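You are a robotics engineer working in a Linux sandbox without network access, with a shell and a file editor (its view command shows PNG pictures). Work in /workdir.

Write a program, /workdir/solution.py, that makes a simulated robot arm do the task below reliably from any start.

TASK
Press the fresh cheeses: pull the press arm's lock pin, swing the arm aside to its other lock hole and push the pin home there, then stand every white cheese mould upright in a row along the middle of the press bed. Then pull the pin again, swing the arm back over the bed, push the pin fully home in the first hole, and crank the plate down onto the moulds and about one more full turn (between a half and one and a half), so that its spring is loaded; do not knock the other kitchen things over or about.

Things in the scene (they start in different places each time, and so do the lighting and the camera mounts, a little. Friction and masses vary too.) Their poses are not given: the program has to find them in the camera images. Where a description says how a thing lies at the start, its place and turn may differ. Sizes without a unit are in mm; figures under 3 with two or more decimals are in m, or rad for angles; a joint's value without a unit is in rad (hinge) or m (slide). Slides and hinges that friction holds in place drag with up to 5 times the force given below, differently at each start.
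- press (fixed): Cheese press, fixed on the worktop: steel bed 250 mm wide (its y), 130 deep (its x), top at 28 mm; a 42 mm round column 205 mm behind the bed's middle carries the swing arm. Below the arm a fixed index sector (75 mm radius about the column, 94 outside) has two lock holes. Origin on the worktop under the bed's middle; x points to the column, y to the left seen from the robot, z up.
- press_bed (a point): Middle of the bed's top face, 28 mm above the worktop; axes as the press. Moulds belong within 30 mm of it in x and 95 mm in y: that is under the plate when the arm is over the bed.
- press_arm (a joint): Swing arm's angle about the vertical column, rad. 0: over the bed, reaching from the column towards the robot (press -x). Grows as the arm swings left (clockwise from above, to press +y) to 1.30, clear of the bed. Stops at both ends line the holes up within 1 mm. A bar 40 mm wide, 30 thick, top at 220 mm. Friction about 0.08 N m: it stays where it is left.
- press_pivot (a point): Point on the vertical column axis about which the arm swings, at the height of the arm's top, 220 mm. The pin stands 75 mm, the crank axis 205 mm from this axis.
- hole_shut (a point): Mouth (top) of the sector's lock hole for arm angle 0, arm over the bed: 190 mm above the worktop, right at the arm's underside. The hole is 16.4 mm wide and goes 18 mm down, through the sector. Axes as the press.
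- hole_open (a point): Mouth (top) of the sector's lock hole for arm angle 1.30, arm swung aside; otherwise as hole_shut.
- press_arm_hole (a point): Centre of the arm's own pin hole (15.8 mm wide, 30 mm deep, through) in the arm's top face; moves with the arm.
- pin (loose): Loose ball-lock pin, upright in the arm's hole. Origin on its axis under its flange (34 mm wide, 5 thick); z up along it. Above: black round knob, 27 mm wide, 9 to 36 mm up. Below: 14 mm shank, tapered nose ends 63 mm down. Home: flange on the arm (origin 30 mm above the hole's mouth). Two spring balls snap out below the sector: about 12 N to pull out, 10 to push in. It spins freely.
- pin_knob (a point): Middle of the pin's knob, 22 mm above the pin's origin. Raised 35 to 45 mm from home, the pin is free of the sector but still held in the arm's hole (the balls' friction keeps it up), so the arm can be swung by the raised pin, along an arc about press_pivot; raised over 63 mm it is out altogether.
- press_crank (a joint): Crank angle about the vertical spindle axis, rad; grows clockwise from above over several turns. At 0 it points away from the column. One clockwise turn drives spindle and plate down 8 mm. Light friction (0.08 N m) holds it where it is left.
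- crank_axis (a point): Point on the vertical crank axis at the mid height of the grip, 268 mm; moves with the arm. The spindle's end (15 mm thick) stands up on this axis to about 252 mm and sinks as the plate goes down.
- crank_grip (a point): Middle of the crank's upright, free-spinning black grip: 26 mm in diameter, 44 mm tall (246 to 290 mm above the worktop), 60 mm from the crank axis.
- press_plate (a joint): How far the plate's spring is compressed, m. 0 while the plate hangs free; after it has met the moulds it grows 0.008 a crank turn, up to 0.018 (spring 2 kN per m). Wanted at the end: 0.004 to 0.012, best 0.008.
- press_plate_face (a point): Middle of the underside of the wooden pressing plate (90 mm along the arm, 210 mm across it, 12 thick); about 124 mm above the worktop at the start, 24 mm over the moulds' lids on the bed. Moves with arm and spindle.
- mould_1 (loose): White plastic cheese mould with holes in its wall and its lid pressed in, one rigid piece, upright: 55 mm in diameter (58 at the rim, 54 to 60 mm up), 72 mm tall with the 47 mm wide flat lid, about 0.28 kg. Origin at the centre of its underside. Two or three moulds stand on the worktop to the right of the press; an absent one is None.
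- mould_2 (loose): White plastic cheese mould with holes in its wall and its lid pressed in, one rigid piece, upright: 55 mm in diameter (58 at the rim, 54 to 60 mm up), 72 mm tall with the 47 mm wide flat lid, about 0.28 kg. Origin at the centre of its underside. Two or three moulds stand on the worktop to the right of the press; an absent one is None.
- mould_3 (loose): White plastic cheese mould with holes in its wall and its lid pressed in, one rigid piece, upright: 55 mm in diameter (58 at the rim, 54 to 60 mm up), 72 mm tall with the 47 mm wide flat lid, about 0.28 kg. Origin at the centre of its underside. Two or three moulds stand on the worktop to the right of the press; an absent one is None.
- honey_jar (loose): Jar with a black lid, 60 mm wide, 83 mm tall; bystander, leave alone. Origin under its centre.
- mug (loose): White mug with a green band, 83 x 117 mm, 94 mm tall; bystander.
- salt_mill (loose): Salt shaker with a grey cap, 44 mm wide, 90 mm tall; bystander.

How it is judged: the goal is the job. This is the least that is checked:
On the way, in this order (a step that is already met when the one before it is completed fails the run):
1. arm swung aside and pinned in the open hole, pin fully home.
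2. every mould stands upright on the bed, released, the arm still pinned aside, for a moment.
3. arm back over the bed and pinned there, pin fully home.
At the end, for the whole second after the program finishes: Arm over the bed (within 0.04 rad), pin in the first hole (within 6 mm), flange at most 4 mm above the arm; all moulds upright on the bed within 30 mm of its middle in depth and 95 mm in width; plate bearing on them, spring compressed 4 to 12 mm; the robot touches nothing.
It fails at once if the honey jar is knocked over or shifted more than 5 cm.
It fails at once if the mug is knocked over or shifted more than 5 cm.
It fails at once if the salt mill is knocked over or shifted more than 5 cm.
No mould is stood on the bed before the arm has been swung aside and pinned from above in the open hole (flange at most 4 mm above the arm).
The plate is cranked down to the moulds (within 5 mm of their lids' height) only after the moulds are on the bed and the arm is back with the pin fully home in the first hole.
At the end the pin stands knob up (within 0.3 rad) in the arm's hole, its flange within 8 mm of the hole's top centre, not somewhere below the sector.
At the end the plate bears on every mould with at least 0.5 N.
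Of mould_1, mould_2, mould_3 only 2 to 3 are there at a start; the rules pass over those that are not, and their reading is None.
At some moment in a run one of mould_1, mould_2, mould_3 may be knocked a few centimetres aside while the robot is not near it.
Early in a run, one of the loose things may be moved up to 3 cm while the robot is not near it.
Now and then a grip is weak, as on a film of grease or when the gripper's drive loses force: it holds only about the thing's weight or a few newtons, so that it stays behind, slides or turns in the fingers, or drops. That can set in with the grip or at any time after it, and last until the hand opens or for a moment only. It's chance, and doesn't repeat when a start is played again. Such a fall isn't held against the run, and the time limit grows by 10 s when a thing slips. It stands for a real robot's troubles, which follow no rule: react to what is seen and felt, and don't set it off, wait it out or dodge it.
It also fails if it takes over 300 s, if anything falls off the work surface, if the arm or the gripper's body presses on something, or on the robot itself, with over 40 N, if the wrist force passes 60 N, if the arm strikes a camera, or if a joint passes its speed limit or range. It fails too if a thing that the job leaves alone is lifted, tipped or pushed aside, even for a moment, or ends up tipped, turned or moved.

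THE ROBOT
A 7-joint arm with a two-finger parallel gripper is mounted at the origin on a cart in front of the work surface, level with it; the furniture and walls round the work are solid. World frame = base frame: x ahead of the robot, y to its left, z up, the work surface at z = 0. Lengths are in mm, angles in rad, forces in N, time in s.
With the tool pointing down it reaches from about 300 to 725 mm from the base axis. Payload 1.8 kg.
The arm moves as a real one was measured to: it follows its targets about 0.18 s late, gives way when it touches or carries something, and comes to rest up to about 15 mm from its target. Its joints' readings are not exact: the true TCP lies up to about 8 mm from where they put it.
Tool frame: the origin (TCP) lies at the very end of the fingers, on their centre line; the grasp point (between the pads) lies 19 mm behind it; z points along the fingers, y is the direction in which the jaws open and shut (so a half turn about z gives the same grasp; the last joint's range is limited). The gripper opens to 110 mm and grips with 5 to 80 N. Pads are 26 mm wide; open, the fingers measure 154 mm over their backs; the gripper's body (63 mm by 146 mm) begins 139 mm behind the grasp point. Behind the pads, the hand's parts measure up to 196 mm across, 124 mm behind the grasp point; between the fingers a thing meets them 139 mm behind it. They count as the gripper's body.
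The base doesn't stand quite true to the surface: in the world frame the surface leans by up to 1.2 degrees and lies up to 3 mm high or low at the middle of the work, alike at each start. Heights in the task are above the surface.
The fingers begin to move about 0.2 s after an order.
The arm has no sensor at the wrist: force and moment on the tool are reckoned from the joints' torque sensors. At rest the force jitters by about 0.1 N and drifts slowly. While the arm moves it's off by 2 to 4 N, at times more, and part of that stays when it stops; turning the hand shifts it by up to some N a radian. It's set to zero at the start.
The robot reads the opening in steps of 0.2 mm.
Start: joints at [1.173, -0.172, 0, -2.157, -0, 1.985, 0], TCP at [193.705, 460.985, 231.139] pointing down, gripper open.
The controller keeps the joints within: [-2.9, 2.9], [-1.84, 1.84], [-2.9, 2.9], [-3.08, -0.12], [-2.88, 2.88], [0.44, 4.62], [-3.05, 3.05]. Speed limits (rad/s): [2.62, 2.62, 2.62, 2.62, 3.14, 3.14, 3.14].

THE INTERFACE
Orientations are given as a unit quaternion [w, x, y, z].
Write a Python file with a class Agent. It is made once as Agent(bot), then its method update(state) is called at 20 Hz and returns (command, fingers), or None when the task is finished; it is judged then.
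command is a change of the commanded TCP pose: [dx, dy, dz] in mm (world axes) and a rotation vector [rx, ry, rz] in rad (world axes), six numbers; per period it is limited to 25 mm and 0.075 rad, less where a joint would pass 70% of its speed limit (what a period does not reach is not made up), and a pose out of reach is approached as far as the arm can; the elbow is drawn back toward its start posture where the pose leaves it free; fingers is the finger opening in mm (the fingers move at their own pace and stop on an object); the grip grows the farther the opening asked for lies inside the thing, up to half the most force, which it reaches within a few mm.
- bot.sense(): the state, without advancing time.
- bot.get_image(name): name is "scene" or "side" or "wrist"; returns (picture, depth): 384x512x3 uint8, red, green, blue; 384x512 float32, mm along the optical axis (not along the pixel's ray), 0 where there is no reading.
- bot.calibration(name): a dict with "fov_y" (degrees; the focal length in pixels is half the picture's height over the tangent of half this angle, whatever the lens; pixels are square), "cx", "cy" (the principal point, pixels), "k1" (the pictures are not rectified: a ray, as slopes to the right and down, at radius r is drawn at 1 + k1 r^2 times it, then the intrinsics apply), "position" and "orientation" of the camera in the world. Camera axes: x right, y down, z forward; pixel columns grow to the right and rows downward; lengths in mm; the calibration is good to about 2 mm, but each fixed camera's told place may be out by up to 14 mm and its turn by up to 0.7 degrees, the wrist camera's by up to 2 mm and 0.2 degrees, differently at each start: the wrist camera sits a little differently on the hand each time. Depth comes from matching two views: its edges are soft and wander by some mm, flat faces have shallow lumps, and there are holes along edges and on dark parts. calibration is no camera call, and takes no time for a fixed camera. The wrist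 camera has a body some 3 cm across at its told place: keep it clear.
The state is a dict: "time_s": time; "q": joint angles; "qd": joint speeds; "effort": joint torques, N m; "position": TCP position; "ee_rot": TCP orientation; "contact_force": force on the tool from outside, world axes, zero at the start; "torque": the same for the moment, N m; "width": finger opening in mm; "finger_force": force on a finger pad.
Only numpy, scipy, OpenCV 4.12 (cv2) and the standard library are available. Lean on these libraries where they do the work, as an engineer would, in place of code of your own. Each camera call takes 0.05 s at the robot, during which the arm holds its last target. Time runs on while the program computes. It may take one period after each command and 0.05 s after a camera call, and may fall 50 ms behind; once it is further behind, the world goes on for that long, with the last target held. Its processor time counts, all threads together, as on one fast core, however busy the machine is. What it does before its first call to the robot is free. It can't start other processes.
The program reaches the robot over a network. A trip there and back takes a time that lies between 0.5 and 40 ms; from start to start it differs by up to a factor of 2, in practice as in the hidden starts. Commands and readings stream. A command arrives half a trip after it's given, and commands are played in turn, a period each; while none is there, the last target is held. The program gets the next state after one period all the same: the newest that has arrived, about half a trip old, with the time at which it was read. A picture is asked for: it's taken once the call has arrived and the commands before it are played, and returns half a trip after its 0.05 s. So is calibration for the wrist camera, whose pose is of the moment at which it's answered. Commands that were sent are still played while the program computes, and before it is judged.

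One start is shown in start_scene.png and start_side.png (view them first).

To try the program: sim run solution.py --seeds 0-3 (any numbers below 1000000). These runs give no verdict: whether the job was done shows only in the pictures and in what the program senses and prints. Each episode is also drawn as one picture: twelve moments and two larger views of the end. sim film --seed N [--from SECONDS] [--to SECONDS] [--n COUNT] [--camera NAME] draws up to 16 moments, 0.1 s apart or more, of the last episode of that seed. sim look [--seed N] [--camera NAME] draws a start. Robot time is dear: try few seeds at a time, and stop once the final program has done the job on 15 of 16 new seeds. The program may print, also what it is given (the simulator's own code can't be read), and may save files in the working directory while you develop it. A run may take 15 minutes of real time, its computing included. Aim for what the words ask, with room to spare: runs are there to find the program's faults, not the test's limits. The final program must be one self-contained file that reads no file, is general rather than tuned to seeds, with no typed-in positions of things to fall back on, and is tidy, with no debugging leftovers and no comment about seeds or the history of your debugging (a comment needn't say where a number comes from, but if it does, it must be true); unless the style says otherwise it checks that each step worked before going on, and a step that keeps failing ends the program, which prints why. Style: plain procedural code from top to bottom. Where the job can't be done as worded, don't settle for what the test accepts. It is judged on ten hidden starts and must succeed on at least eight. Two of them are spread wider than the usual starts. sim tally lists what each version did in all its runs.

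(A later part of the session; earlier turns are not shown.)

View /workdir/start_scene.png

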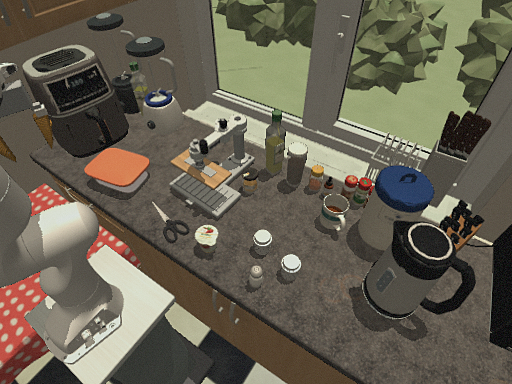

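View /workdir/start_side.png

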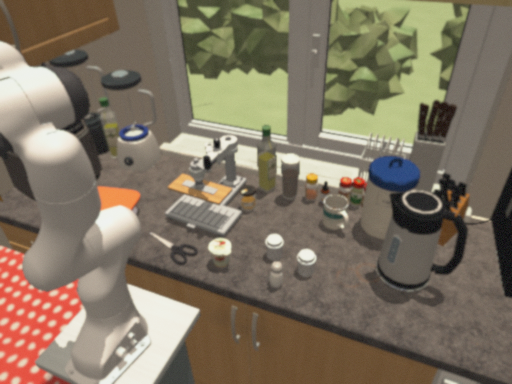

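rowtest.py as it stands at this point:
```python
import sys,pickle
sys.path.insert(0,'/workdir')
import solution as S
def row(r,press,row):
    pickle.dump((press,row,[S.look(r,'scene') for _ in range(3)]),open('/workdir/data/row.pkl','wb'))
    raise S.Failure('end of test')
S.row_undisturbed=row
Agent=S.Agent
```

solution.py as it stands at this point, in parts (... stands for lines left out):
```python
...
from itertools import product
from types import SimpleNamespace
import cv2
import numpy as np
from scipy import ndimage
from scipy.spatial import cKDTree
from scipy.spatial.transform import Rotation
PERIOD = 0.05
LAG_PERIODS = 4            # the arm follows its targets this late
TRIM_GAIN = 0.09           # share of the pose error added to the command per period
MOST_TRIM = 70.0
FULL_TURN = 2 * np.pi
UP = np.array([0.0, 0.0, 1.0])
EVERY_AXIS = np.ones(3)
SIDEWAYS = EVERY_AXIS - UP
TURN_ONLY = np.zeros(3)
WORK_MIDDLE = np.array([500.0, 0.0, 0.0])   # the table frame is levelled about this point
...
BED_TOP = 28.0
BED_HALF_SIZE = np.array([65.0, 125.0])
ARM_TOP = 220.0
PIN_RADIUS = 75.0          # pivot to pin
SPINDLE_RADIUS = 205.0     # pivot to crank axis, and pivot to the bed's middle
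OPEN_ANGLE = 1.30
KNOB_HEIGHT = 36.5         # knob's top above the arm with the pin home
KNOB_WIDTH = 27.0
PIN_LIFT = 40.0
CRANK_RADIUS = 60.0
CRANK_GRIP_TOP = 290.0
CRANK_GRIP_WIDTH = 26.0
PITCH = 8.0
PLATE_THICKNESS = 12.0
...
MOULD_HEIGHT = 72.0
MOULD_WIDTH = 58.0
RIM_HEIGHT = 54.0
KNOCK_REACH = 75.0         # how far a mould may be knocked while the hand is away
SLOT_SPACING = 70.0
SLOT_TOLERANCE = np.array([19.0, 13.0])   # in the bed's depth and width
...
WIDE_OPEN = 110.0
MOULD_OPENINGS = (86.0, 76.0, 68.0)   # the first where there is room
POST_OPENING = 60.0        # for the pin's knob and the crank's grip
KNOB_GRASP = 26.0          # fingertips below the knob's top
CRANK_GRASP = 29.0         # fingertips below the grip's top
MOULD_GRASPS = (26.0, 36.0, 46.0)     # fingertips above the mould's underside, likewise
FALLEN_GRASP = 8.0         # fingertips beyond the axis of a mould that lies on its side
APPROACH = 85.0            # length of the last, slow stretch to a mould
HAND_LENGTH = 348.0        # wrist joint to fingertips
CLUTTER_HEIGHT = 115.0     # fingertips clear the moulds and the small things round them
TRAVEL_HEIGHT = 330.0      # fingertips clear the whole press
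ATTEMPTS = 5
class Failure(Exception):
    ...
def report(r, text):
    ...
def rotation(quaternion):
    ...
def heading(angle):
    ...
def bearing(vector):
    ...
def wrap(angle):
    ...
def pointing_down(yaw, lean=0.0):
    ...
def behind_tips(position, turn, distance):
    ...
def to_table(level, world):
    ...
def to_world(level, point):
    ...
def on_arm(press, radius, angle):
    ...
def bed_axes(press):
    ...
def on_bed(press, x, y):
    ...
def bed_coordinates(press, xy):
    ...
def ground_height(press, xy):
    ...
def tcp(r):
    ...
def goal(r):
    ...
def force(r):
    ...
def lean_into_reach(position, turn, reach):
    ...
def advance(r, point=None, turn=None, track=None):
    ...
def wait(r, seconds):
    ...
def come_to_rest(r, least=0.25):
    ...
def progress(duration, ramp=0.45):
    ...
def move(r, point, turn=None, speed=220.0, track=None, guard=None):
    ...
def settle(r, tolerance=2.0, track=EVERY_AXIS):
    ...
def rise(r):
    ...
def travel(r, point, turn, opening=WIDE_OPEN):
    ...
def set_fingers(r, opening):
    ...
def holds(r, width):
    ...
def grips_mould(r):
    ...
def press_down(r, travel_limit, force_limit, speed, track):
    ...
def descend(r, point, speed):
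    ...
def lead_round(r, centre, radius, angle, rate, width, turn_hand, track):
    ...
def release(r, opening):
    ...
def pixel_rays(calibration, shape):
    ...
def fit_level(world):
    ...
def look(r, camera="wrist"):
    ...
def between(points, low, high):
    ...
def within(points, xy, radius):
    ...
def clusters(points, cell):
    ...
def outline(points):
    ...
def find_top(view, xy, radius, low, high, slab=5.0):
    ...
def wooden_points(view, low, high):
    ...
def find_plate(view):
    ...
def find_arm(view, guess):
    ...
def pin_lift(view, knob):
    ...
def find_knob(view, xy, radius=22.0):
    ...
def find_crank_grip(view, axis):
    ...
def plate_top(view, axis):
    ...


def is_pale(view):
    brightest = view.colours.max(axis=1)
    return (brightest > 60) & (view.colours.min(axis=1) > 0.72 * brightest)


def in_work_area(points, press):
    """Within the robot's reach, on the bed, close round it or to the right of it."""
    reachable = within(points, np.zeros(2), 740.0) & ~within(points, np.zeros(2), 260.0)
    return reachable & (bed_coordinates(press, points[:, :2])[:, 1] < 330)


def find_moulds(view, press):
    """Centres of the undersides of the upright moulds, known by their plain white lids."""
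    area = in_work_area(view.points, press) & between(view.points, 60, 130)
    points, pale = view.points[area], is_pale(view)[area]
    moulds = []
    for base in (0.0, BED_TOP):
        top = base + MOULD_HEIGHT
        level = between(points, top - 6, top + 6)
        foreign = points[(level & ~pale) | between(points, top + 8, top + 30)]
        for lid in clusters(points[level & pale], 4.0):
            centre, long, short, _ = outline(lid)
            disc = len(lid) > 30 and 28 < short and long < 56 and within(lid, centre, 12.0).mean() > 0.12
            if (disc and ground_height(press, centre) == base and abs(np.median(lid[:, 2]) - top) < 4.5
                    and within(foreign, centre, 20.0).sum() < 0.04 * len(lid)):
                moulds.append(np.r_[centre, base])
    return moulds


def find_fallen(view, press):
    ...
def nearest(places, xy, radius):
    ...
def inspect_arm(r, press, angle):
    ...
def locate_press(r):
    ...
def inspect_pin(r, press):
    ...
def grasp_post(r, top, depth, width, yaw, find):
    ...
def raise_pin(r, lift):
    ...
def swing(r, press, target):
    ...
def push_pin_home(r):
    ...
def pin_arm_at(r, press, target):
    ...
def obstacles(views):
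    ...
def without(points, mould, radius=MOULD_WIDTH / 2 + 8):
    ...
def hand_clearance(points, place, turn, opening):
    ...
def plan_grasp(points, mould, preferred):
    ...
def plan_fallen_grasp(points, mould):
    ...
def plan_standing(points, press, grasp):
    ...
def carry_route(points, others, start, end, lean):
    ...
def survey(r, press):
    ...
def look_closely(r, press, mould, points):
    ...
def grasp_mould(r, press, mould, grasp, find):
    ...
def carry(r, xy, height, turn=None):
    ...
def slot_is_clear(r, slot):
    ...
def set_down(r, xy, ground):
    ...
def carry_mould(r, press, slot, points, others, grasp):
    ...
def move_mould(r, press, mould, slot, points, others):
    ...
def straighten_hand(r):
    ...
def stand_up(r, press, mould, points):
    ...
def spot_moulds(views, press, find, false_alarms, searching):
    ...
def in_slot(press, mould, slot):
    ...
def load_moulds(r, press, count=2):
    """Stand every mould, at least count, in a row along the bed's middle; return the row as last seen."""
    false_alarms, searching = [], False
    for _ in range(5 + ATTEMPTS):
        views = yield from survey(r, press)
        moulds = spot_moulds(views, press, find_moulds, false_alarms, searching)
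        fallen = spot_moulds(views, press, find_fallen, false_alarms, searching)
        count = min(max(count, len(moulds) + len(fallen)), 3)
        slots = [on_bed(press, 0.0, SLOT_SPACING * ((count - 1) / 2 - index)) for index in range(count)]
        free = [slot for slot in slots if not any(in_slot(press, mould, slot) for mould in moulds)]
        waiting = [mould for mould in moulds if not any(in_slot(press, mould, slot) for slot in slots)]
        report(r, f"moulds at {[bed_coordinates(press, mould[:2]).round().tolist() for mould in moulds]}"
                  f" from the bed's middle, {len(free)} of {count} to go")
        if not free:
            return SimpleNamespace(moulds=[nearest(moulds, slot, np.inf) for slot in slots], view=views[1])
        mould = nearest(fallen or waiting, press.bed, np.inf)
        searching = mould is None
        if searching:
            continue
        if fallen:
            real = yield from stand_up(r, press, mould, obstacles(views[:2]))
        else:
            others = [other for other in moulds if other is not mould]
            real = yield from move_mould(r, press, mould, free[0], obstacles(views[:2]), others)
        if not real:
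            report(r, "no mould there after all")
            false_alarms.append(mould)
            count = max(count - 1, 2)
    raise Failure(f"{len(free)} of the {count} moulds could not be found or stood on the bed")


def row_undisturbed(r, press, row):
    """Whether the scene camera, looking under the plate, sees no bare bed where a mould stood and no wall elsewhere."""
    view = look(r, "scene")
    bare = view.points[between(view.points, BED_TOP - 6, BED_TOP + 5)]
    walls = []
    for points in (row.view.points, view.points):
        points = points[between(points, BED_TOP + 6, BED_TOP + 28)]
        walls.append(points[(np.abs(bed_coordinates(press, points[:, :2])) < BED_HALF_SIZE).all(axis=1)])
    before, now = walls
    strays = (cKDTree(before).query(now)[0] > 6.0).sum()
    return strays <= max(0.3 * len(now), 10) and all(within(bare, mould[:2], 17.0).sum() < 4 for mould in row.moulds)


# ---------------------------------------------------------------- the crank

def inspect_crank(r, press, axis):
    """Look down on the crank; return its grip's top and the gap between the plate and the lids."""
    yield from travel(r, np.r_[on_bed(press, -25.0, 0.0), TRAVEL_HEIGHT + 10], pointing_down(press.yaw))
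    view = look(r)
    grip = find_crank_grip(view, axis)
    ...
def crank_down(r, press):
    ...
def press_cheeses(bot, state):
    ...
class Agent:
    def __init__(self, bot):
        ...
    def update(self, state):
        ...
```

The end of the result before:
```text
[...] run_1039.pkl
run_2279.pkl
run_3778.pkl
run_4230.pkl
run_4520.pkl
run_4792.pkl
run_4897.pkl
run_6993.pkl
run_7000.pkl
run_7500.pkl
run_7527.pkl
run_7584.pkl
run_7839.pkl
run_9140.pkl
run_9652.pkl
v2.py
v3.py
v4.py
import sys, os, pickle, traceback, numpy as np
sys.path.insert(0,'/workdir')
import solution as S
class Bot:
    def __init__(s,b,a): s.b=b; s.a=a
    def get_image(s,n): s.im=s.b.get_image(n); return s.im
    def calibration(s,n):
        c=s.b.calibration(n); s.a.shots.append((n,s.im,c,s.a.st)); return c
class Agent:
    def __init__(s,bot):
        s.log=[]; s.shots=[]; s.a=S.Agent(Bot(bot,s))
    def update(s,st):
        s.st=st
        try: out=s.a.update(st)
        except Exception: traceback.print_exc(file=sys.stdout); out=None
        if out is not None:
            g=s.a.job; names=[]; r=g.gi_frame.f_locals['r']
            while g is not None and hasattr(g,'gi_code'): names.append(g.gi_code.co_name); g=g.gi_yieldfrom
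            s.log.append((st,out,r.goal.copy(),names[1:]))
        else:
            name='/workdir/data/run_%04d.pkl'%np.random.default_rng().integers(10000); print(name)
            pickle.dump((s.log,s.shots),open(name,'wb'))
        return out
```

```bash
cd /workdir && cat > grab.py <<'EOF'
import sys,pickle
sys.path.insert(0,'/workdir')
import numpy as np, solution as S
def pin(r,press,t):
    yield from S.travel(r, np.r_[S.on_bed(press, 0.0, 10.0), S.TRAVEL_HEIGHT], S.pointing_down(press.yaw - np.pi / 2))
    v=[]
    for i in range(6):
        v.append([S.look(r,'scene'),S.look(r,'side')]); yield from S.wait(r,0.1)
    name='/workdir/data/grab_%d_%d.pkl'%tuple(press.pivot.round()); print(name)
    pickle.dump((press,v),open(name,'wb'))
    raise S.Failure('end of test')
S.pin_arm_at=pin
Agent=S.Agent
EOF
sim run grab.py --seeds 200 | head; sim run rowtest.py --seeds 205 | tail -5
```

```text
seed 200: stopped at 11.47 s: the program stopped with an error, or used up its computing time (11.47 s)
  peaks (forces smoothed over 0.04 s; joint_speed as a share of its limit): {'wrist_N': 1.7, 'joint_speed': 0.29}
  printed:
    Traceback (most recent call last):
      File "/workdir/solution.py", line 1064, in update
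        return self.job.send(state)
               ~~~~~~~~~~~~~^^^^^^^
      File "/workdir/solution.py", line 1040, in press_cheeses
        yield from pin_arm_at(r, press, OPEN_ANGLE)
      File "/workdir/grab.py", line 10, in pin
     120.9 s  swung to 0.008 rad
seed 205 drawn, picture: /workdir/pics/film_85_205.png
1 run
```

```bash
cd /workdir && du -sh data pics; df -h . | tail -1; ls -la data | grep -E "grab|row"; python3 - <<'EOF'
import pickle,numpy as np,solution as S
from scipy.spatial import cKDTree
press,row,views=pickle.load(open('data/row.pkl','rb'))
for view in views:
    bare = view.points[S.between(view.points, 22, 33)]
    walls=[]
    for points in (row.view.points, view.points):
        points = points[S.between(points, 34, 56)]
        walls.append(points[(np.abs(S.bed_coordinates(press, points[:, :2])) < S.BED_HALF_SIZE).all(axis=1)])
    before,now=walls
    d=cKDTree(before).query(now)[0]
    print(len(before),len(now),(d>6).sum(),[S.within(bare,m[:2],17).sum() for m in row.moulds],[np.sort(np.linalg.norm(bare[:,:2]-m[:2],axis=1))[[0,3,8]].round() for m in row.moulds])
    print(S.bed_coordinates(press,now[d>6,:2]).round()[::3].tolist())
EOF
```

```text
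890M	data
67M	pics
/dev/vda        252G  3.5G   78G   5% /
-rw-r--r-- 1 agent agent 67108864 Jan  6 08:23 grab_721_24.pkl
-rw-r--r-- 1 agent agent 29886872 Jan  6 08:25 row.pkl
164 127 6 [np.int64(0), np.int64(0), np.int64(3)] [array([21., 25., 29.]), array([21., 22., 27.]), array([16., 17., 19.])]
[[-17.0, 49.0], [34.0, -75.0]]
164 144 10 [np.int64(0), np.int64(0), np.int64(4)] [array([25., 28., 33.]), array([20., 23., 28.]), array([15., 17., 18.])]
[[-14.0, 46.0], [-17.0, 23.0], [-9.0, -29.0], [-22.0, -57.0]]
164 140 6 [np.int64(0), np.int64(0), np.int64(5)] [array([23., 25., 30.]), array([20., 23., 27.]), array([14., 16., 19.])]
[[-45.0, 70.0], [28.0, -81.0]]
```

```bash
cd /workdir && rm data/grab_* data/run_*; sed -i 's/range(6)/range(4)/; s/v.append(\[S.look(r,.scene.),S.look(r,.side.)\])/v.append([crop(S.look(r,"scene")),crop(S.look(r,"side"))])/' grab.py && cat >> grab.py <<'EOF'
def crop(v):
    k=S.between(v.points,10,200)&S.within(v.points,np.zeros(2),900)
    v.points=v.points[k]; v.colours=v.colours[k]; return v
EOF
sim run grab.py --seeds 200 | tail -5; python3 - <<'EOF'
import pickle,numpy as np,solution as S,glob
from scipy.spatial import cKDTree
press,row,views=pickle.load(open('data/row.pkl','rb'))
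def band(p):
    p=p[S.between(p,15,62)]
    return p[(np.abs(S.bed_coordinates(press, p[:, :2])) < S.BED_HALF_SIZE+10).all(axis=1)]
b=band(row.view.points)
for view in views:
    n=band(view.points); n=n[S.between(n,22,56)]
    d=cKDTree(b).query(n)[0]
    new=n[d>6]; bare=new[new[:,2]<33]
    print(len(n),len(new),len(bare),[S.within(bare,m[:2],22).sum() for m in row.moulds])
for f in glob.glob('data/grab_*'):
    press,v=pickle.load(open(f,'rb'))
    c=S.on_bed(press,52,-550)
    for sc,si in v:
        for view in (sc,si):
            print([S.bed_coordinates(press,m[:2]).round().tolist() for m in S.find_moulds(view,press)])
            area=S.within(view.points,c,60)&S.between(view.points,60,130)
            p,pale=view.points[area],S.is_pale(view)[area]
            lv=S.between(p,66,78)
            foreign=p[(lv&~pale)|S.between(p,80,102)]
            for lid in S.clusters(p[lv&pale],4.0):
                if len(lid)<5: continue
                ce,l,s,_=S.outline(lid)
                print('    ',len(lid),round(l),round(s),S.within(lid,ce,12).mean().round(2),np.median(lid[:,2]).round(1),S.within(foreign,ce,20).sum(),np.linalg.norm(ce).round(), np.linalg.norm(lid[:,:2],axis=1).max().round())
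EOF
```

```text
       7.5 s  press: pivot at [723.   23.9], yaw -0.098
    /workdir/data/grab_723_24.pkl
      11.1 s  giving up: end of test
seed 200 drawn, picture: /workdir/pics/film_86_200.png
1 run
1147 9 3 [np.int64(0), np.int64(0), np.int64(0)]
1140 8 1 [np.int64(0), np.int64(0), np.int64(0)]
1155 5 2 [np.int64(0), np.int64(0), np.int64(0)]
[[67.0, -368.0], [177.0, -316.0]]
     144 44 37 0.31 70.1 0 735.0 757.0
[[58.0, -370.0]]
     97 48 35 0.39 71.4 0 731.0 751.0
[[67.0, -368.0], [175.0, -319.0]]
     154 44 40 0.29 71.5 0 733.0 756.0
[[53.0, -553.0], [66.0, -369.0], [172.0, -323.0]]
     87 43 35 0.33 70.2 0 729.0 751.0
[[54.0, -548.0], [64.0, -370.0]]
     165 47 38 0.26 70.6 0 734.0 758.0
[[51.0, -553.0], [60.0, -369.0], [169.0, -323.0]]
     75 35 34 0.44 71.0 0 728.0 746.0
[[53.0, -550.0], [64.0, -368.0], [178.0, -321.0]]
     153 42 41 0.28 71.0 0 733.0 757.0
[[51.0, -552.0], [65.0, -368.0], [172.0, -321.0]]
     94 40 38 0.35 70.8 0 730.0 750.0
```

```bash
cd /workdir && cp solution.py data/v5.py && python3 - <<'EOF'
s=open('solution.py').read()
a=s.index("def row_undisturbed"); b=s.index("# ---------------------------------------------------------------- the crank")
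new='''def row_undisturbed(r, press, row):
    """Whether the scene camera, looking under the plate, sees no bed newly bared in the row and no new wall."""
    clouds = []
    for view in (row.view, look(r, "scene")):
        points = view.points[between(view.points, BED_TOP - 6, BED_TOP + 28)]
        clouds.append(points[(np.abs(bed_coordinates(press, points[:, :2])) < BED_HALF_SIZE).all(axis=1)])
    before, now = clouds
    new, wall = cKDTree(before).query(now)[0] > 6.0, now[:, 2] > BED_TOP + 6
    bared = max(within(now[new & ~wall], mould[:2], 22.0).sum() for mould in row.moulds)
    return bared < 4 and (new & wall).sum() <= max(0.3 * wall.sum(), 10)


'''
s=s[:a]+new+s[b:]
old=s[s.index("def in_work_area"):s.index("def find_moulds")]
s=s.replace(old,'''def in_work_area(points, press):
    """Up to a mould's width beyond the robot's reach, on the bed, close round it or to the right of it."""
    reachable = within(points, np.zeros(2), 740.0 + MOULD_WIDTH) & ~within(points, np.zeros(2), 260.0)
    return reachable & (bed_coordinates(press, points[:, :2])[:, 1] < 330)


''')
open('solution.py','w').write(s)
EOF
cat > scan2.py <<'EOF'
import sys
sys.path.insert(0,'/workdir')
import numpy as np, solution as S
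from types import SimpleNamespace
def loc(r):
    yield from S.wait(r,0.05)
    c,yaw=S.find_plate(S.look(r,'scene')) or S.find_plate(S.look(r,'side'))
    press=SimpleNamespace(bed=c,yaw=yaw)
    for cam in ('scene','scene','side','side'):
        v=S.look(r,cam)
        print(cam,[(*S.bed_coordinates(press,m[:2]).round().astype(int).tolist(),int(np.linalg.norm(m[:2]))) for m in S.find_moulds(v,press)],'fallen',[(*S.bed_coordinates(press,m[:2]).round().astype(int).tolist(),int(np.linalg.norm(m[:2]))) for m in S.find_fallen(v,press)])
        yield from S.wait(r,0.05)
    raise S.Failure('')
S.locate_press=loc
Agent=S.Agent
EOF
sim run scan2.py --seeds 20-59 | grep -E "^seed.*(ran|stop)|scene|side|Error" | sed "s/fallen \[\]//" | cut -c1-170
```

```text
seed 20: ran (2.2 s, 0.33 s of it while the program computed)
    scene [(-45, -224, 497), (-5, -534, 712), (-7, -437, 645)] 
    scene [(-45, -225, 497), (-5, -437, 646), (-5, -536, 714)] 
    side [(-39, -214, 499), (0, -428, 644), (7, -528, 716)] 
    side [(-38, -214, 500), (2, -430, 647), (8, -524, 714)] 
seed 21: ran (2.23 s, 0.37 s of it while the program computed)
    scene [(3, -433, 600), (33, -195, 544), (71, -370, 630)] 
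    scene [(2, -431, 598), (35, -194, 546), (71, -369, 630)] 
    side [(-10, -434, 589), (19, -202, 531), (48, -377, 612)] 
    side [(-16, -433, 584), (17, -204, 529), (49, -376, 613)] 
seed 22: ran (2.24 s, 0.38 s of it while the program computed)
    scene [(-127, -371, 521), (-22, -297, 556), (111, -331, 688)] 
    scene [(-124, -373, 524), (-19, -302, 561), (111, -328, 686)] 
    side [(-123, -373, 524), (-19, -301, 561), (116, -332, 693)] 
    side [(-121, -373, 526), (-14, -298, 564), (116, -329, 691)] 
seed 23: ran (2.18 s, 0.31 s of it while the program computed)
    scene [(-109, -469, 537), (51, -306, 589), (122, -246, 640)] 
    scene [(-106, -468, 539), (51, -305, 588), (121, -247, 639)] 
    side [(-111, -465, 533), (47, -305, 585), (111, -243, 628)] 
    side [(-115, -464, 529), (47, -303, 584), (108, -246, 627)] 
seed 24: ran (2.18 s, 0.31 s of it while the program computed)
    scene [(-100, -522, 630), (10, -255, 550), (139, -184, 650)] 
    scene [(-101, -524, 630), (10, -258, 551), (144, -184, 654)] 
    side [(-98, -540, 645), (14, -273, 561), (142, -198, 656)] 
    side [(-100, -540, 644), (13, -272, 561), (143, -198, 657)] 
seed 25: ran (2.17 s, 0.31 s of it while the program computed)
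    scene [(-117, -383, 526), (27, -302, 593), (125, -337, 696)] 
    scene [(-119, -383, 525), (26, -302, 591), (124, -338, 695)] 
    side [(-113, -367, 518), (28, -281, 584), (129, -322, 692)] 
    side [(-113, -368, 519), (29, -285, 587), (125, -323, 689)] 
seed 26: ran (2.16 s, 0.3 s of it while the program computed)
    scene [(-43, -300, 551), (-4, -373, 625), (93, -254, 648)] 
    scene [(-43, -301, 552), (-4, -372, 625), (89, -255, 644)] 
    side [(-42, -313, 559), (-5, -385, 632), (94, -268, 655)] 
    side [(-46, -314, 557), (-5, -387, 633), (89, -270, 651)] 
seed 27: ran (2.23 s, 0.37 s of it while the program computed)
    scene [(-102, -340, 501), (-9, -397, 610)] 
    scene [(-103, -341, 500), (-11, -396, 608)] 
    side [(-113, -355, 500), (-25, -408, 603)] 
    side [(-115, -354, 498), (-24, -410, 605)] 
seed 28: ran (2.18 s, 0.29 s of it while the program computed)
    scene [(33, -447, 601), (36, -235, 537)] 
    scene [(33, -447, 601), (37, -236, 538)] 
    side [(-150, -242, 355), (38, -452, 608), (40, -241, 541)] 
    side [(-152, -244, 353), (35, -455, 607), (39, -241, 541)] 
seed 29: ran (2.15 s, 0.29 s of it while the program computed)
    scene [(-79, -364, 512), (105, -246, 630)] 
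    scene [(-80, -366, 512), (107, -245, 631)] 
    side [(-97, -350, 490), (87, -229, 608)] 
    side [(-99, -351, 488), (86, -229, 607)] 
seed 30: ran (2.2 s, 0.32 s of it while the program computed)
    scene [(-128, -316, 481), (-46, -244, 511)] 
    scene [(-127, -314, 480), (-45, -244, 511)] 
    side [(-130, -306, 473), (-47, -242, 509)] 
    side [(-174, -155, 357), (-127, -306, 476), (-45, -238, 509)] 
seed 31: ran (2.18 s, 0.33 s of it while the program computed)
    scene [(-90, -532, 675), (-34, -293, 556)] 
    scene [(-91, -530, 673), (-30, -293, 560)] 
    side [(-103, -536, 670), (-45, -299, 550)] 
    side [(-100, -534, 670), (-43, -298, 551)] 
seed 32: ran (2.21 s, 0.33 s of it while the program computed)
    scene [(-66, -193, 443), (108, -366, 674)] 
    scene [(-67, -195, 442), (106, -364, 670)] 
    side [(-55, -178, 449), (117, -354, 676)] 
    side [(-57, -181, 448), (115, -353, 673)] 
seed 33: ran (2.17 s, 0.32 s of it while the program computed)
    scene [(-82, -382, 524), (7, -451, 637), (104, -284, 643)] 
    scene [(-83, -385, 524), (7, -450, 635), (105, -283, 643)] 
    side [(-90, -378, 515), (-2, -445, 625), (93, -275, 630)] 
    side [(-91, -375, 513), (-4, -440, 621), (94, -276, 631)] 
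seed 34: ran (2.23 s, 0.35 s of it while the program computed)
    scene [(-192, -391, 461), (-106, -273, 448), (139, -348, 699)] 
    scene [(-193, -389, 459), (-108, -271, 445), (134, -347, 695)] 
    side [(-198, -392, 459), (-104, -272, 450), (139, -357, 703)] 
    side [(-199, -393, 459), (-104, -274, 451), (133, -359, 699)] 
seed 35: ran (2.22 s, 0.33 s of it while the program computed)
    scene [(-64, -297, 557), (-8, -373, 649)] 
    scene [(-65, -297, 556), (-7, -371, 648)] 
    side [(-71, -277, 540), (-16, -351, 629)] 
    side [(-71, -276, 539), (-10, -352, 634)] 
seed 36: ran (2.17 s, 0.32 s of it while the program computed)
    scene [(-154, -299, 423), (37, -332, 602)] 
    scene [(-152, -297, 423), (36, -332, 601)] 
    side [(-160, -303, 420), (28, -332, 594)] 
    side [(-160, -301, 419), (29, -334, 596)] 
seed 37: ran (2.21 s, 0.33 s of it while the program computed)
    scene [(-212, -365, 485), (-20, -364, 627), (75, -243, 651)] 
    scene [(-209, -366, 488), (-23, -359, 622), (73, -241, 649)] 
    side [(-214, -362, 481), (-31, -357, 614), (69, -233, 642)] 
    side [(-216, -360, 479), (-32, -356, 612), (66, -236, 640)] 
seed 38: ran (2.17 s, 0.28 s of it while the program computed)
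    scene [(-139, -460, 585), (102, -389, 716)] 
    scene [(-138, -461, 586), (101, -390, 716)] 
    side [(-130, -452, 584), (109, -385, 719)] 
    side [(-132, -450, 581), (105, -386, 717)] 
seed 39: ran (2.23 s, 0.36 s of it while the program computed)
    scene [(0, -527, 693), (42, -366, 635)] 
    scene [(3, -527, 695), (42, -366, 635)] 
    side [(-6, -530, 691), (30, -373, 628)] 
    side [(-8, -531, 690), (30, -372, 627)] 
seed 40: ran (2.1 s, 0.25 s of it while the program computed)
    scene [(-129, -327, 418), (-4, -528, 633), (41, -379, 595)] 
    scene [(-130, -329, 418), (-4, -530, 634), (40, -381, 595)] 
    side [(-123, -340, 430), (0, -541, 644), (50, -394, 609)] 
    side [(-122, -339, 430), (3, -544, 648), (50, -393, 608)] 
seed 41: ran (2.17 s, 0.3 s of it while the program computed)
    scene [(-30, -380, 611), (77, -230, 637)] 
    scene [(-29, -378, 611), (79, -227, 638)] 
    side [(-32, -384, 612), (68, -232, 630)] 
    side [(-33, -384, 611)] 
seed 42: ran (2.18 s, 0.29 s of it while the program computed)
    scene [(-195, -412, 546), (-152, -316, 502), (-70, -351, 587)] 
    scene [(-193, -414, 548), (-152, -316, 503), (-68, -351, 589)] 
    side [(-194, -400, 536), (-148, -302, 496), (-71, -344, 582)] 
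    side [(-196, -400, 535), (-150, -304, 496), (-69, -342, 582)] 
seed 43: ran (2.18 s, 0.31 s of it while the program computed)
    scene [(-185, -410, 558), (-161, -274, 472), (-89, -232, 503)] 
    scene [(-185, -410, 558), (-159, -275, 474), (-88, -232, 504)] 
    side [(-180, -429, 577), (-152, -297, 494), (-82, -252, 520)] 
    side [(-179, -430, 578), (-155, -295, 490), (-83, -253, 519)] 
seed 44: ran (2.2 s, 0.33 s of it while the program computed)
    scene [(-167, -258, 451), (0, -204, 556), (-29, -431, 671)] 
    scene [(-167, -256, 450), (-3, -204, 553), (-29, -430, 670)] 
    side [(-179, -258, 442), (-9, -212, 551), (-42, -436, 666)] 
    side [(-181, -258, 442), (-41, -437, 668), (-8, -208, 551)] 
seed 45: ran (2.18 s, 0.32 s of it while the program computed)
    scene [(5, -228, 553), (51, -338, 647)] 
    scene [(5, -228, 553), (50, -340, 647)] 
    side [(23, -225, 568), (60, -333, 652)] 
    side [(23, -223, 567), (63, -329, 652)] 
seed 46: ran (2.16 s, 0.3 s of it while the program computed)
    scene [(4, -329, 624), (16, -222, 584)] 
    scene [(2, -328, 622), (14, -224, 583)] 
    side [(7, -308, 616), (15, -208, 577)] 
    side [(7, -310, 617), (19, -204, 580)] 
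seed 47: ran (2.18 s, 0.32 s of it while the program computed)
    scene [(-174, -417, 449), (-18, -392, 560), (77, -400, 648)] 
    scene [(-173, -420, 451), (-17, -393, 561), (76, -397, 646)] 
    side [(-178, -419, 446), (-21, -391, 557), (72, -399, 643)] 
    side [(-174, -419, 450), (-20, -389, 557), (71, -401, 643)] 
seed 48: ran (2.21 s, 0.35 s of it while the program computed)
    scene [(-195, -341, 453), (-42, -507, 678)] 
    scene [(-196, -340, 451), (-42, -506, 677)] 
    side [(-197, -321, 437), (-47, -482, 657)] 
    side [(-196, -322, 438), (-48, -483, 657)] 
seed 49: ran (2.18 s, 0.3 s of it while the program computed)
    scene [(-92, -325, 513), (-4, -343, 595)] 
    scene [(-94, -324, 511), (-4, -345, 596)] 
    side [(-87, -341, 527), (1, -360, 608)] 
    side [(-86, -343, 528), (2, -361, 610)] 
seed 50: ran (2.18 s, 0.31 s of it while the program computed)
    scene [(-147, -298, 470), (-98, -378, 559), (-17, -257, 558)] 
    scene [(-148, -300, 470), (-100, -376, 556), (-20, -257, 556)] 
    side [(-151, -299, 468), (-105, -386, 559), (-30, -264, 550)] 
    side [(-151, -298, 467), (-104, -386, 560), (-27, -261, 551)] 
seed 51: ran (2.21 s, 0.33 s of it while the program computed)
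    scene [(-97, -290, 470), (27, -337, 602)] 
    scene [(-100, -291, 468), (26, -337, 601)] 
    side [(-101, -285, 464), (20, -331, 593)] 
    side [(-101, -286, 465), (20, -329, 591)] 
seed 52: ran (2.23 s, 0.38 s of it while the program computed)
    scene [(-19, -400, 555), (34, -254, 550)] 
    scene [(-19, -400, 556), (34, -254, 550)] 
    side [(-6, -408, 571), (48, -258, 565)] 
    side [(-6, -407, 570), (52, -258, 568)] 
seed 53: ran (2.2 s, 0.33 s of it while the program computed)
    scene [(-108, -401, 546), (8, -476, 681), (106, -315, 670)] 
    scene [(-109, -401, 545), (11, -473, 682), (107, -317, 671)] 
    side [(-116, -424, 557), (5, -500, 696), (95, -333, 668)] 
    side [(-115, -425, 558), (3, -499, 693), (95, -339, 672)] 
seed 54: ran (2.19 s, 0.33 s of it while the program computed)
    scene [(-146, -365, 497), (-49, -503, 664), (8, -212, 541)] 
    scene [(-145, -365, 498), (-50, -503, 663), (8, -213, 541)] 
    side [(-155, -354, 483), (-53, -495, 656), (-1, -203, 529)] 
    side [(-151, -353, 485), (-52, -493, 655), (0, -197, 529)] 
seed 55: ran (2.21 s, 0.33 s of it while the program computed)
    scene [(-139, -338, 426), (143, -264, 663)] 
    scene [(-139, -339, 426), (144, -265, 665)] 
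    side [(-140, -327, 419), (140, -257, 659)] 
    side [(-143, -328, 417), (139, -258, 658)] 
seed 56: ran (2.17 s, 0.29 s of it while the program computed)
    scene [(-189, -311, 499), (35, -234, 629)] 
    scene [(-188, -312, 500), (34, -237, 629)] 
    side [(-199, -318, 497), (25, -244, 625)] 
    side [(-199, -319, 499)] 
seed 57: ran (2.2 s, 0.34 s of it while the program computed)
    scene [(-133, -483, 566), (-52, -237, 485), (100, -337, 665)] 
    scene [(-132, -483, 567), (-52, -236, 485), (101, -336, 665)] 
    side [(-112, -482, 580), (-43, -231, 491), (111, -327, 670)] 
    side [(-116, -481, 576), (-42, -231, 492), (112, -330, 672)] 
seed 58: ran (2.18 s, 0.32 s of it while the program computed)
    scene [(-39, -238, 459), (120, -352, 646), (175, -277, 676)] 
    scene [(-41, -238, 457), (122, -352, 647), (175, -276, 676)] 
    side [(-30, -218, 463), (129, -337, 649), (184, -259, 681)] 
    side [(-29, -222, 465), (131, -333, 650)] 
seed 59: ran (2.18 s, 0.3 s of it while the program computed)
    scene [(-54, -262, 475), (-14, -416, 585), (68, -331, 615)] 
    scene [(-54, -262, 475), (-14, -416, 585), (69, -333, 617)] 
    side [(-48, -267, 483), (-4, -417, 594), (77, -332, 623)] 
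    side [(-43, -264, 487), (-4, -416, 593), (78, -334, 625)]
```

```bash
cd /workdir && cat > byst.py <<'EOF'
import sys,re,subprocess,cv2,numpy as np
log=open(sys.argv[1]).read(); tiles=[]
for seed,end in re.findall(r'seed (\d+): ran \(([\d.]+) s',log):
    out=subprocess.run(['sim','film','--seed',seed,'--from','0','--to',end,'--n','2','--camera','side'],capture_output=True,text=True).stdout
    im=cv2.imread(re.search(r'/workdir\S+png',out).group(0)); a,b=im[:450,:600],im[:450,600:1200]
    d=cv2.absdiff(a,b).max(axis=2)>35
    t=b.copy(); t[d]=(0.35*t[d]+0.65*np.array([255,0,255])).astype(np.uint8)
    t=cv2.resize(t[110:400,110:600],None,fx=1.3,fy=1.3); cv2.putText(t,seed,(5,25),0,0.9,(0,255,255),2); tiles.append(t)
for k in range(0,len(tiles),8):
    T=tiles[k:k+8]; T+= [np.zeros_like(T[0])]*(len(T)%2)
    cv2.imwrite(f'pics/byst_{k//8}.png',np.vstack([np.hstack(T[i:i+2]) for i in range(0,len(T),2)]))
EOF
python3 - <<'EOF'
import pickle,solution as S
press,row,views=pickle.load(open('data/row.pkl','rb'))
for v in views:
    S.look=lambda r,c,v=v:v
    print(S.row_undisturbed(None,press,row))
EOF
grep -v "^seed 20[05]" data/final_a.txt > data/fa.txt; python3 byst.py data/fa.txt; awk 'length>120' solution.py
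```

View /workdir/pics/byst_0.png

```text
True
True
True
```

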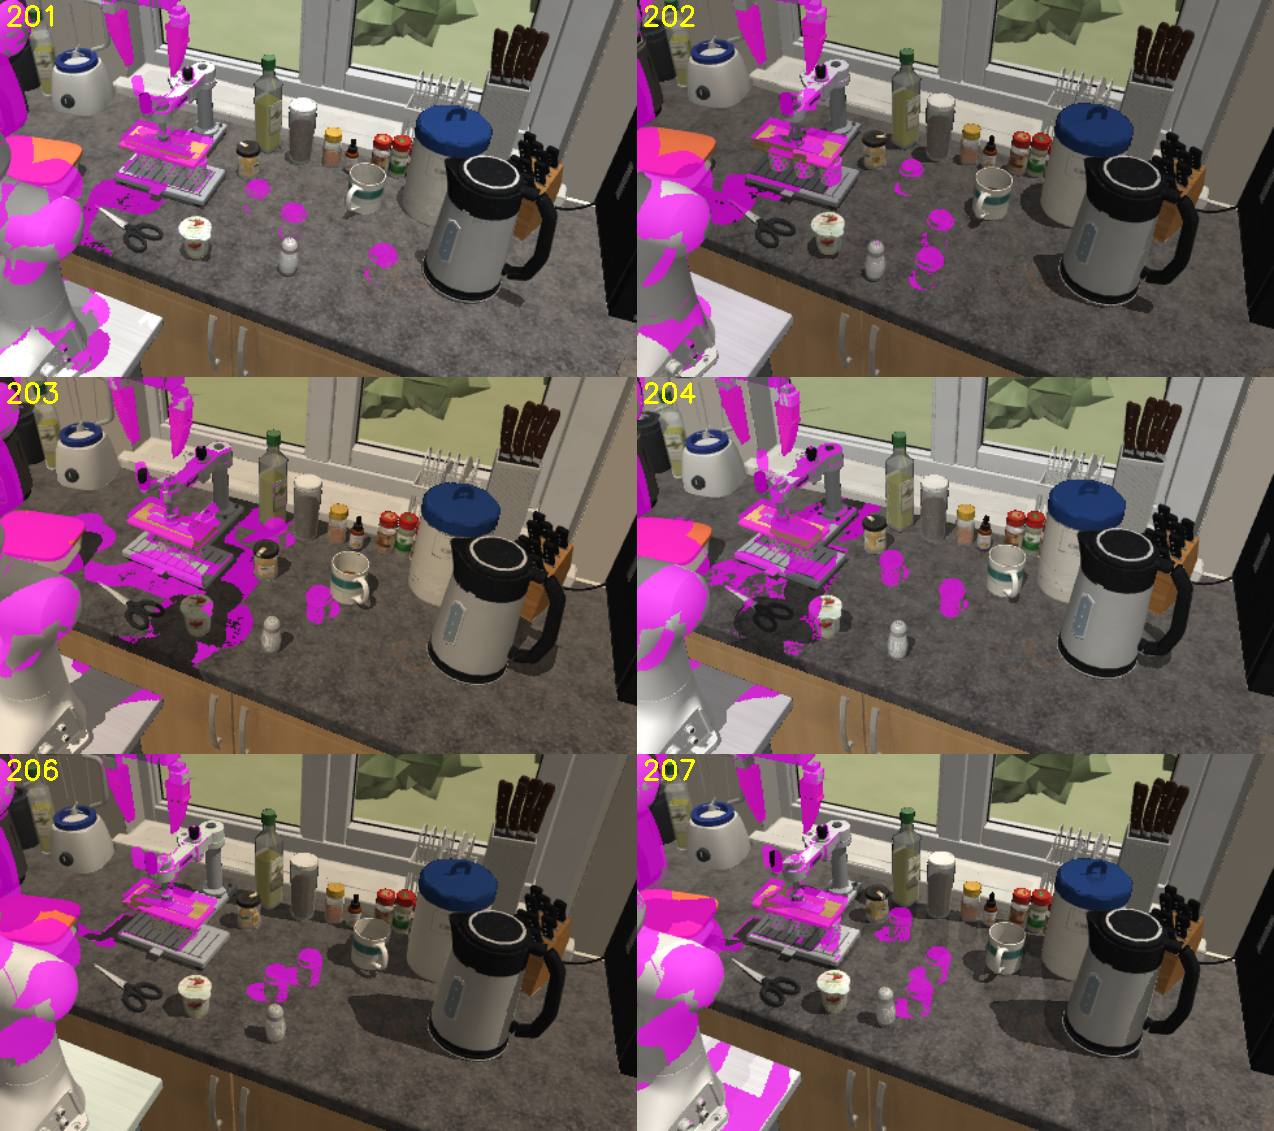

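```bash
cd /workdir && sim run solution.py --seeds 300-315 > data/final_b.txt 2>&1; grep -vE "grasping with|arm at|pin raised|swung to|press: |printed" data/final_b.txt | sed "s/ from the bed's middle//; s/(forces smoothed.*limit)//"
```

```text
seed 300: ran (153.17 s, 1.12 s of it while the program computed)
  peaks : {'wrist_N': 31.43, 'joint_speed': 0.44}
      29.4 s  moulds at [[-36.0, -427.0], [-3.0, -323.0]], 2 of 2 to go
      41.0 s  the grip on the mould is weak
      52.6 s  moulds at [[-31.0, -424.0], [-4.0, -326.0]], 2 of 2 to go
      78.2 s  moulds at [[6.0, 29.0], [-33.0, -426.0]], 1 of 2 to go
     106.1 s  moulds at [[6.0, -40.0], [5.0, 29.0]], 0 of 2 to go
     128.1 s  plate 23.8 mm above the lids
     151.8 s  plate -0.1 mm above the lids
     151.8 s  cranked 0.99 turns past the lids
     151.8 s  done
seed 301: ran (158.14 s, 1.24 s of it while the program computed)
  peaks : {'wrist_N': 28.46, 'joint_speed': 0.35}
      29.1 s  moulds at [[-40.0, -201.0], [-143.0, -506.0], [-48.0, -324.0]], 3 of 3 to go
      53.5 s  moulds at [[3.0, 64.0], [-142.0, -505.0], [-48.0, -325.0]], 2 of 3 to go
      80.1 s  moulds at [[4.0, 64.0], [5.0, -5.0], [-143.0, -507.0]], 1 of 3 to go
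     108.2 s  moulds at [[3.0, 63.0], [4.0, -5.0], [6.0, -75.0]], 0 of 3 to go
     130.3 s  plate 27.1 mm above the lids
     156.8 s  plate 0.5 mm above the lids
     156.8 s  cranked 1.00 turns past the lids
     156.8 s  done
seed 302: ran (129.0 s, 1.0 s of it while the program computed)
  peaks : {'wrist_N': 29.33, 'joint_speed': 0.44}
      29.2 s  moulds at [[-128.0, -287.0], [-114.0, -531.0]], 2 of 2 to go
      53.4 s  moulds at [[6.0, 29.0], [-115.0, -530.0]], 1 of 2 to go
      81.1 s  moulds at [[5.0, -38.0], [6.0, 30.0]], 0 of 2 to go
     103.3 s  plate 22.4 mm above the lids
     127.6 s  plate 0.2 mm above the lids
     127.6 s  cranked 0.99 turns past the lids
     127.6 s  done
seed 303: ran (149.75 s, 1.27 s of it while the program computed)
  peaks : {'wrist_N': 27.38, 'joint_speed': 0.38}
      29.4 s  moulds at [[-164.0, -379.0], [39.0, -405.0]], 2 of 2 to go
      53.7 s  moulds at [[6.0, 28.0], [-163.0, -380.0]], 1 of 2 to go
      81.1 s  moulds at [[-21.0, 57.0], [5.0, -39.0]], 1 of 2 to go
     101.8 s  moulds at [[5.0, -39.0], [5.0, 30.0]], 0 of 2 to go
     123.6 s  plate 25.8 mm above the lids
     148.4 s  plate 0.2 mm above the lids
     148.4 s  cranked 1.00 turns past the lids
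     148.4 s  done
seed 304: ran (134.7 s, 0.99 s of it while the program computed)
  peaks : {'wrist_N': 29.7, 'joint_speed': 0.44}
      29.2 s  moulds at [[-94.0, -591.0], [30.0, -287.0]], 2 of 2 to go
      53.9 s  moulds at [[8.0, 28.0], [-92.0, -593.0]], 1 of 2 to go
      85.8 s  moulds at [[6.0, -37.0], [6.0, 29.0]], 0 of 2 to go
     108.0 s  plate 24.4 mm above the lids
     133.3 s  plate -0.3 mm above the lids
     133.3 s  cranked 1.00 turns past the lids
     133.3 s  done
seed 305: ran (178.28 s, 1.48 s of it while the program computed)
  peaks : {'wrist_N': 30.96, 'joint_speed': 0.43}
      29.3 s  moulds at [[-131.0, -501.0], [-101.0, -409.0], [38.0, -277.0]], 3 of 3 to go
      39.4 s  the grip on the mould is weak
      49.7 s  moulds at [[-131.0, -503.0], [-100.0, -409.0], [39.0, -281.0]], 3 of 3 to go
      72.6 s  moulds at [[6.0, 63.0], [-132.0, -503.0], [-101.0, -408.0]], 2 of 3 to go
     100.0 s  moulds at [[5.0, -5.0], [6.0, 62.0], [-131.0, -501.0]], 1 of 3 to go
     128.8 s  moulds at [[6.0, -74.0], [5.0, -5.0], [6.0, 63.0]], 0 of 3 to go
     151.0 s  plate 26.2 mm above the lids
     176.9 s  plate 0.2 mm above the lids
     176.9 s  cranked 0.99 turns past the lids
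     176.9 s  done
seed 306: ran (154.52 s, 1.09 s of it while the program computed)
  peaks : {'wrist_N': 27.61, 'joint_speed': 0.35}
      29.2 s  moulds at [[-29.0, -200.0], [-61.0, -375.0], [58.0, -380.0]], 3 of 3 to go
      52.4 s  moulds at [[9.0, 63.0], [-63.0, -376.0], [59.0, -377.0]], 2 of 3 to go
      79.5 s  moulds at [[5.0, -4.0], [7.0, 64.0], [59.0, -378.0]], 1 of 3 to go
     104.7 s  moulds at [[5.0, -5.0], [7.0, 63.0], [3.0, -73.0]], 0 of 3 to go
     126.8 s  plate 26.9 mm above the lids
     153.2 s  plate 0.3 mm above the lids
     153.2 s  cranked 0.99 turns past the lids
     153.2 s  done
seed 307: ran (132.14 s, 0.76 s of it while the program computed)
  peaks : {'wrist_N': 29.2, 'joint_speed': 0.38}
      28.6 s  moulds at [[-194.0, -418.0], [-112.0, -387.0]], 2 of 2 to go
      55.5 s  moulds at [[4.0, 30.0], [-194.0, -417.0]], 1 of 2 to go
      83.8 s  moulds at [[5.0, 28.0], [5.0, -41.0]], 0 of 2 to go
     105.7 s  plate 25.8 mm above the lids
     130.8 s  plate 0.4 mm above the lids
     130.8 s  cranked 1.00 turns past the lids
     130.8 s  done
seed 308: ran (157.17 s, 1.12 s of it while the program computed)
  peaks : {'wrist_N': 29.53, 'joint_speed': 0.44}
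      29.3 s  moulds at [[-168.0, -388.0], [-58.0, -359.0], [69.0, -315.0]], 3 of 3 to go
      53.8 s  moulds at [[9.0, 63.0], [-169.0, -389.0], [-94.0, -399.0]], 2 of 3 to go
      81.6 s  moulds at [[8.0, -5.0], [8.0, 64.0], [-169.0, -387.0]], 1 of 3 to go
     109.6 s  moulds at [[7.0, -74.0], [8.0, -4.0], [8.0, 63.0]], 0 of 3 to go
     131.6 s  plate 22.2 mm above the lids
     155.8 s  plate -0.3 mm above the lids
     155.8 s  cranked 1.01 turns past the lids
     155.8 s  done
seed 309: ran (141.41 s, 1.25 s of it while the program computed)
  peaks : {'wrist_N': 26.72, 'joint_speed': 0.36}
      29.2 s  moulds at [[60.0, -190.0], [-21.0, -239.0]], 2 of 2 to go
      51.7 s  moulds at [[-16.0, -226.0], [-19.0, 57.0]], 2 of 2 to go
      69.0 s  moulds at [[6.0, 32.0], [-20.0, -241.0]], 1 of 2 to go
      94.4 s  moulds at [[6.0, -37.0], [7.0, 31.0]], 0 of 2 to go
     116.5 s  plate 21.6 mm above the lids
     140.0 s  plate 0.2 mm above the lids
     140.0 s  cranked 0.99 turns past the lids
     140.0 s  done
seed 310: ran (129.09 s, 0.76 s of it while the program computed)
  peaks : {'wrist_N': 27.79, 'joint_speed': 0.43}
      28.9 s  moulds at [[-175.0, -344.0], [-88.0, -331.0]], 2 of 2 to go
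      54.4 s  moulds at [[6.0, 32.0], [-176.0, -345.0]], 1 of 2 to go
      81.5 s  moulds at [[4.0, 29.0], [6.0, -40.0]], 0 of 2 to go
     103.5 s  plate 24.6 mm above the lids
     127.7 s  plate 0.2 mm above the lids
     127.7 s  cranked 1.00 turns past the lids
     127.7 s  done
seed 311: ran (140.37 s, 0.81 s of it while the program computed)
  peaks : {'wrist_N': 28.14, 'joint_speed': 0.37}
      15.7 s  the pin slipped in the fingers
      39.1 s  moulds at [[-77.0, -456.0], [-2.0, -303.0]], 2 of 2 to go
      63.8 s  moulds at [[6.0, 28.0], [-78.0, -456.0]], 1 of 2 to go
      90.7 s  moulds at [[6.0, 28.0], [6.0, -40.0]], 0 of 2 to go
     112.8 s  plate 25.9 mm above the lids
     139.0 s  plate 0.3 mm above the lids
     139.0 s  cranked 0.99 turns past the lids
     139.0 s  done
seed 312: ran (150.58 s, 1.27 s of it while the program computed)
  peaks : {'wrist_N': 29.97, 'joint_speed': 0.44}
      29.4 s  moulds at [[-2.0, -157.0], [46.0, -315.0], [177.0, -309.0]], 3 of 3 to go
      52.1 s  moulds at [[7.0, 65.0], [44.0, -319.0], [181.0, -308.0]], 2 of 3 to go
      78.7 s  moulds at [[5.0, -5.0], [7.0, 66.0], [179.0, -309.0]], 1 of 3 to go
     103.5 s  moulds at [[7.0, -72.0], [6.0, -5.0], [6.0, 65.0]], 0 of 3 to go
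     125.8 s  plate 21.5 mm above the lids
     149.2 s  plate -0.1 mm above the lids
     149.2 s  cranked 0.99 turns past the lids
     149.2 s  done
seed 313: ran (146.24 s, 1.23 s of it while the program computed)
  peaks : {'wrist_N': 30.16, 'joint_speed': 0.43}
      29.3 s  moulds at [[-8.0, -287.0], [89.0, -323.0]], 2 of 2 to go
      54.4 s  moulds at [[3.0, 29.0], [90.0, -324.0]], 1 of 2 to go
      59.0 s  no mould there after all
      63.2 s  moulds at [[5.0, 29.0], [133.0, -303.0]], 1 of 2 to go
      88.1 s  moulds at [[6.0, -37.0], [3.0, 29.0]], 0 of 2 to go
      96.3 s  the pin slipped in the fingers
     118.8 s  plate 26.5 mm above the lids
     144.9 s  plate -0.1 mm above the lids
     144.9 s  cranked 1.00 turns past the lids
     144.9 s  done
seed 314: ran (78.45 s, 2.0 s of it while the program computed)
  peaks : {'wrist_N': 28.29, 'joint_speed': 0.37}
      15.4 s  the pin slipped in the fingers
      24.8 s  the pin slipped in the fingers
      47.7 s  moulds at [[29.0, -391.0], [52.0, -450.0]], 2 of 2 to go
      52.5 s  no mould there after all
      57.0 s  moulds at [[51.0, -450.0]], 2 of 2 to go
      62.5 s  no mould there after all
      67.3 s  moulds at [], 2 of 2 to go
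      69.8 s  moulds at [], 2 of 2 to go
      71.5 s  moulds at [], 2 of 2 to go
      72.6 s  moulds at [], 2 of 2 to go
      73.6 s  moulds at [], 2 of 2 to go
      74.7 s  moulds at [], 2 of 2 to go
      75.8 s  moulds at [], 2 of 2 to go
      76.8 s  moulds at [], 2 of 2 to go
      76.8 s  giving up: 2 of the 2 moulds could not be found or stood on the bed
seed 315: ran (174.06 s, 1.59 s of it while the program computed)
  peaks : {'wrist_N': 27.79, 'joint_speed': 0.44}
      29.2 s  moulds at [[-211.0, -389.0], [-51.0, -245.0], [13.0, -376.0]], 3 of 3 to go
      53.0 s  moulds at [[9.0, 63.0], [-208.0, -389.0], [14.0, -377.0]], 2 of 3 to go
      78.8 s  moulds at [[9.0, 63.0], [59.0, -55.0], [-209.0, -389.0]], 2 of 3 to go
      98.5 s  moulds at [[3.0, -5.0], [9.0, 62.0], [-208.0, -389.0]], 1 of 3 to go
     126.1 s  moulds at [[4.0, -3.0], [9.0, 63.0], [4.0, -74.0]], 0 of 3 to go
     148.3 s  plate 24.7 mm above the lids
     172.7 s  plate 0.1 mm above the lids
     172.7 s  cranked 0.99 turns past the lids
     172.7 s  done
seed 300 drawn, picture: /workdir/pics/film_142_300.png
seed 301 drawn, picture: /workdir/pics/film_142_301.png
seed 302 drawn, picture: /workdir/pics/film_142_302.png
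seed 303 drawn, picture: /workdir/pics/film_142_303.png
seed 304 drawn, picture: /workdir/pics/film_142_304.png
seed 305 drawn, picture: /workdir/pics/film_142_305.png
seed 306 drawn, picture: /workdir/pics/film_142_306.png
seed 307 drawn, picture: /workdir/pics/film_142_307.png
seed 308 drawn, picture: /workdir/pics/film_142_308.png
seed 309 drawn, picture: /workdir/pics/film_142_309.png
seed 310 drawn, picture: /workdir/pics/film_142_310.png
seed 311 drawn, picture: /workdir/pics/film_142_311.png
seed 312 drawn, picture: /workdir/pics/film_142_312.png
seed 313 drawn, picture: /workdir/pics/film_142_313.png
seed 314 drawn, picture: /workdir/pics/film_142_314.png
seed 315 drawn, picture: /workdir/pics/film_142_315.png
16 run
```

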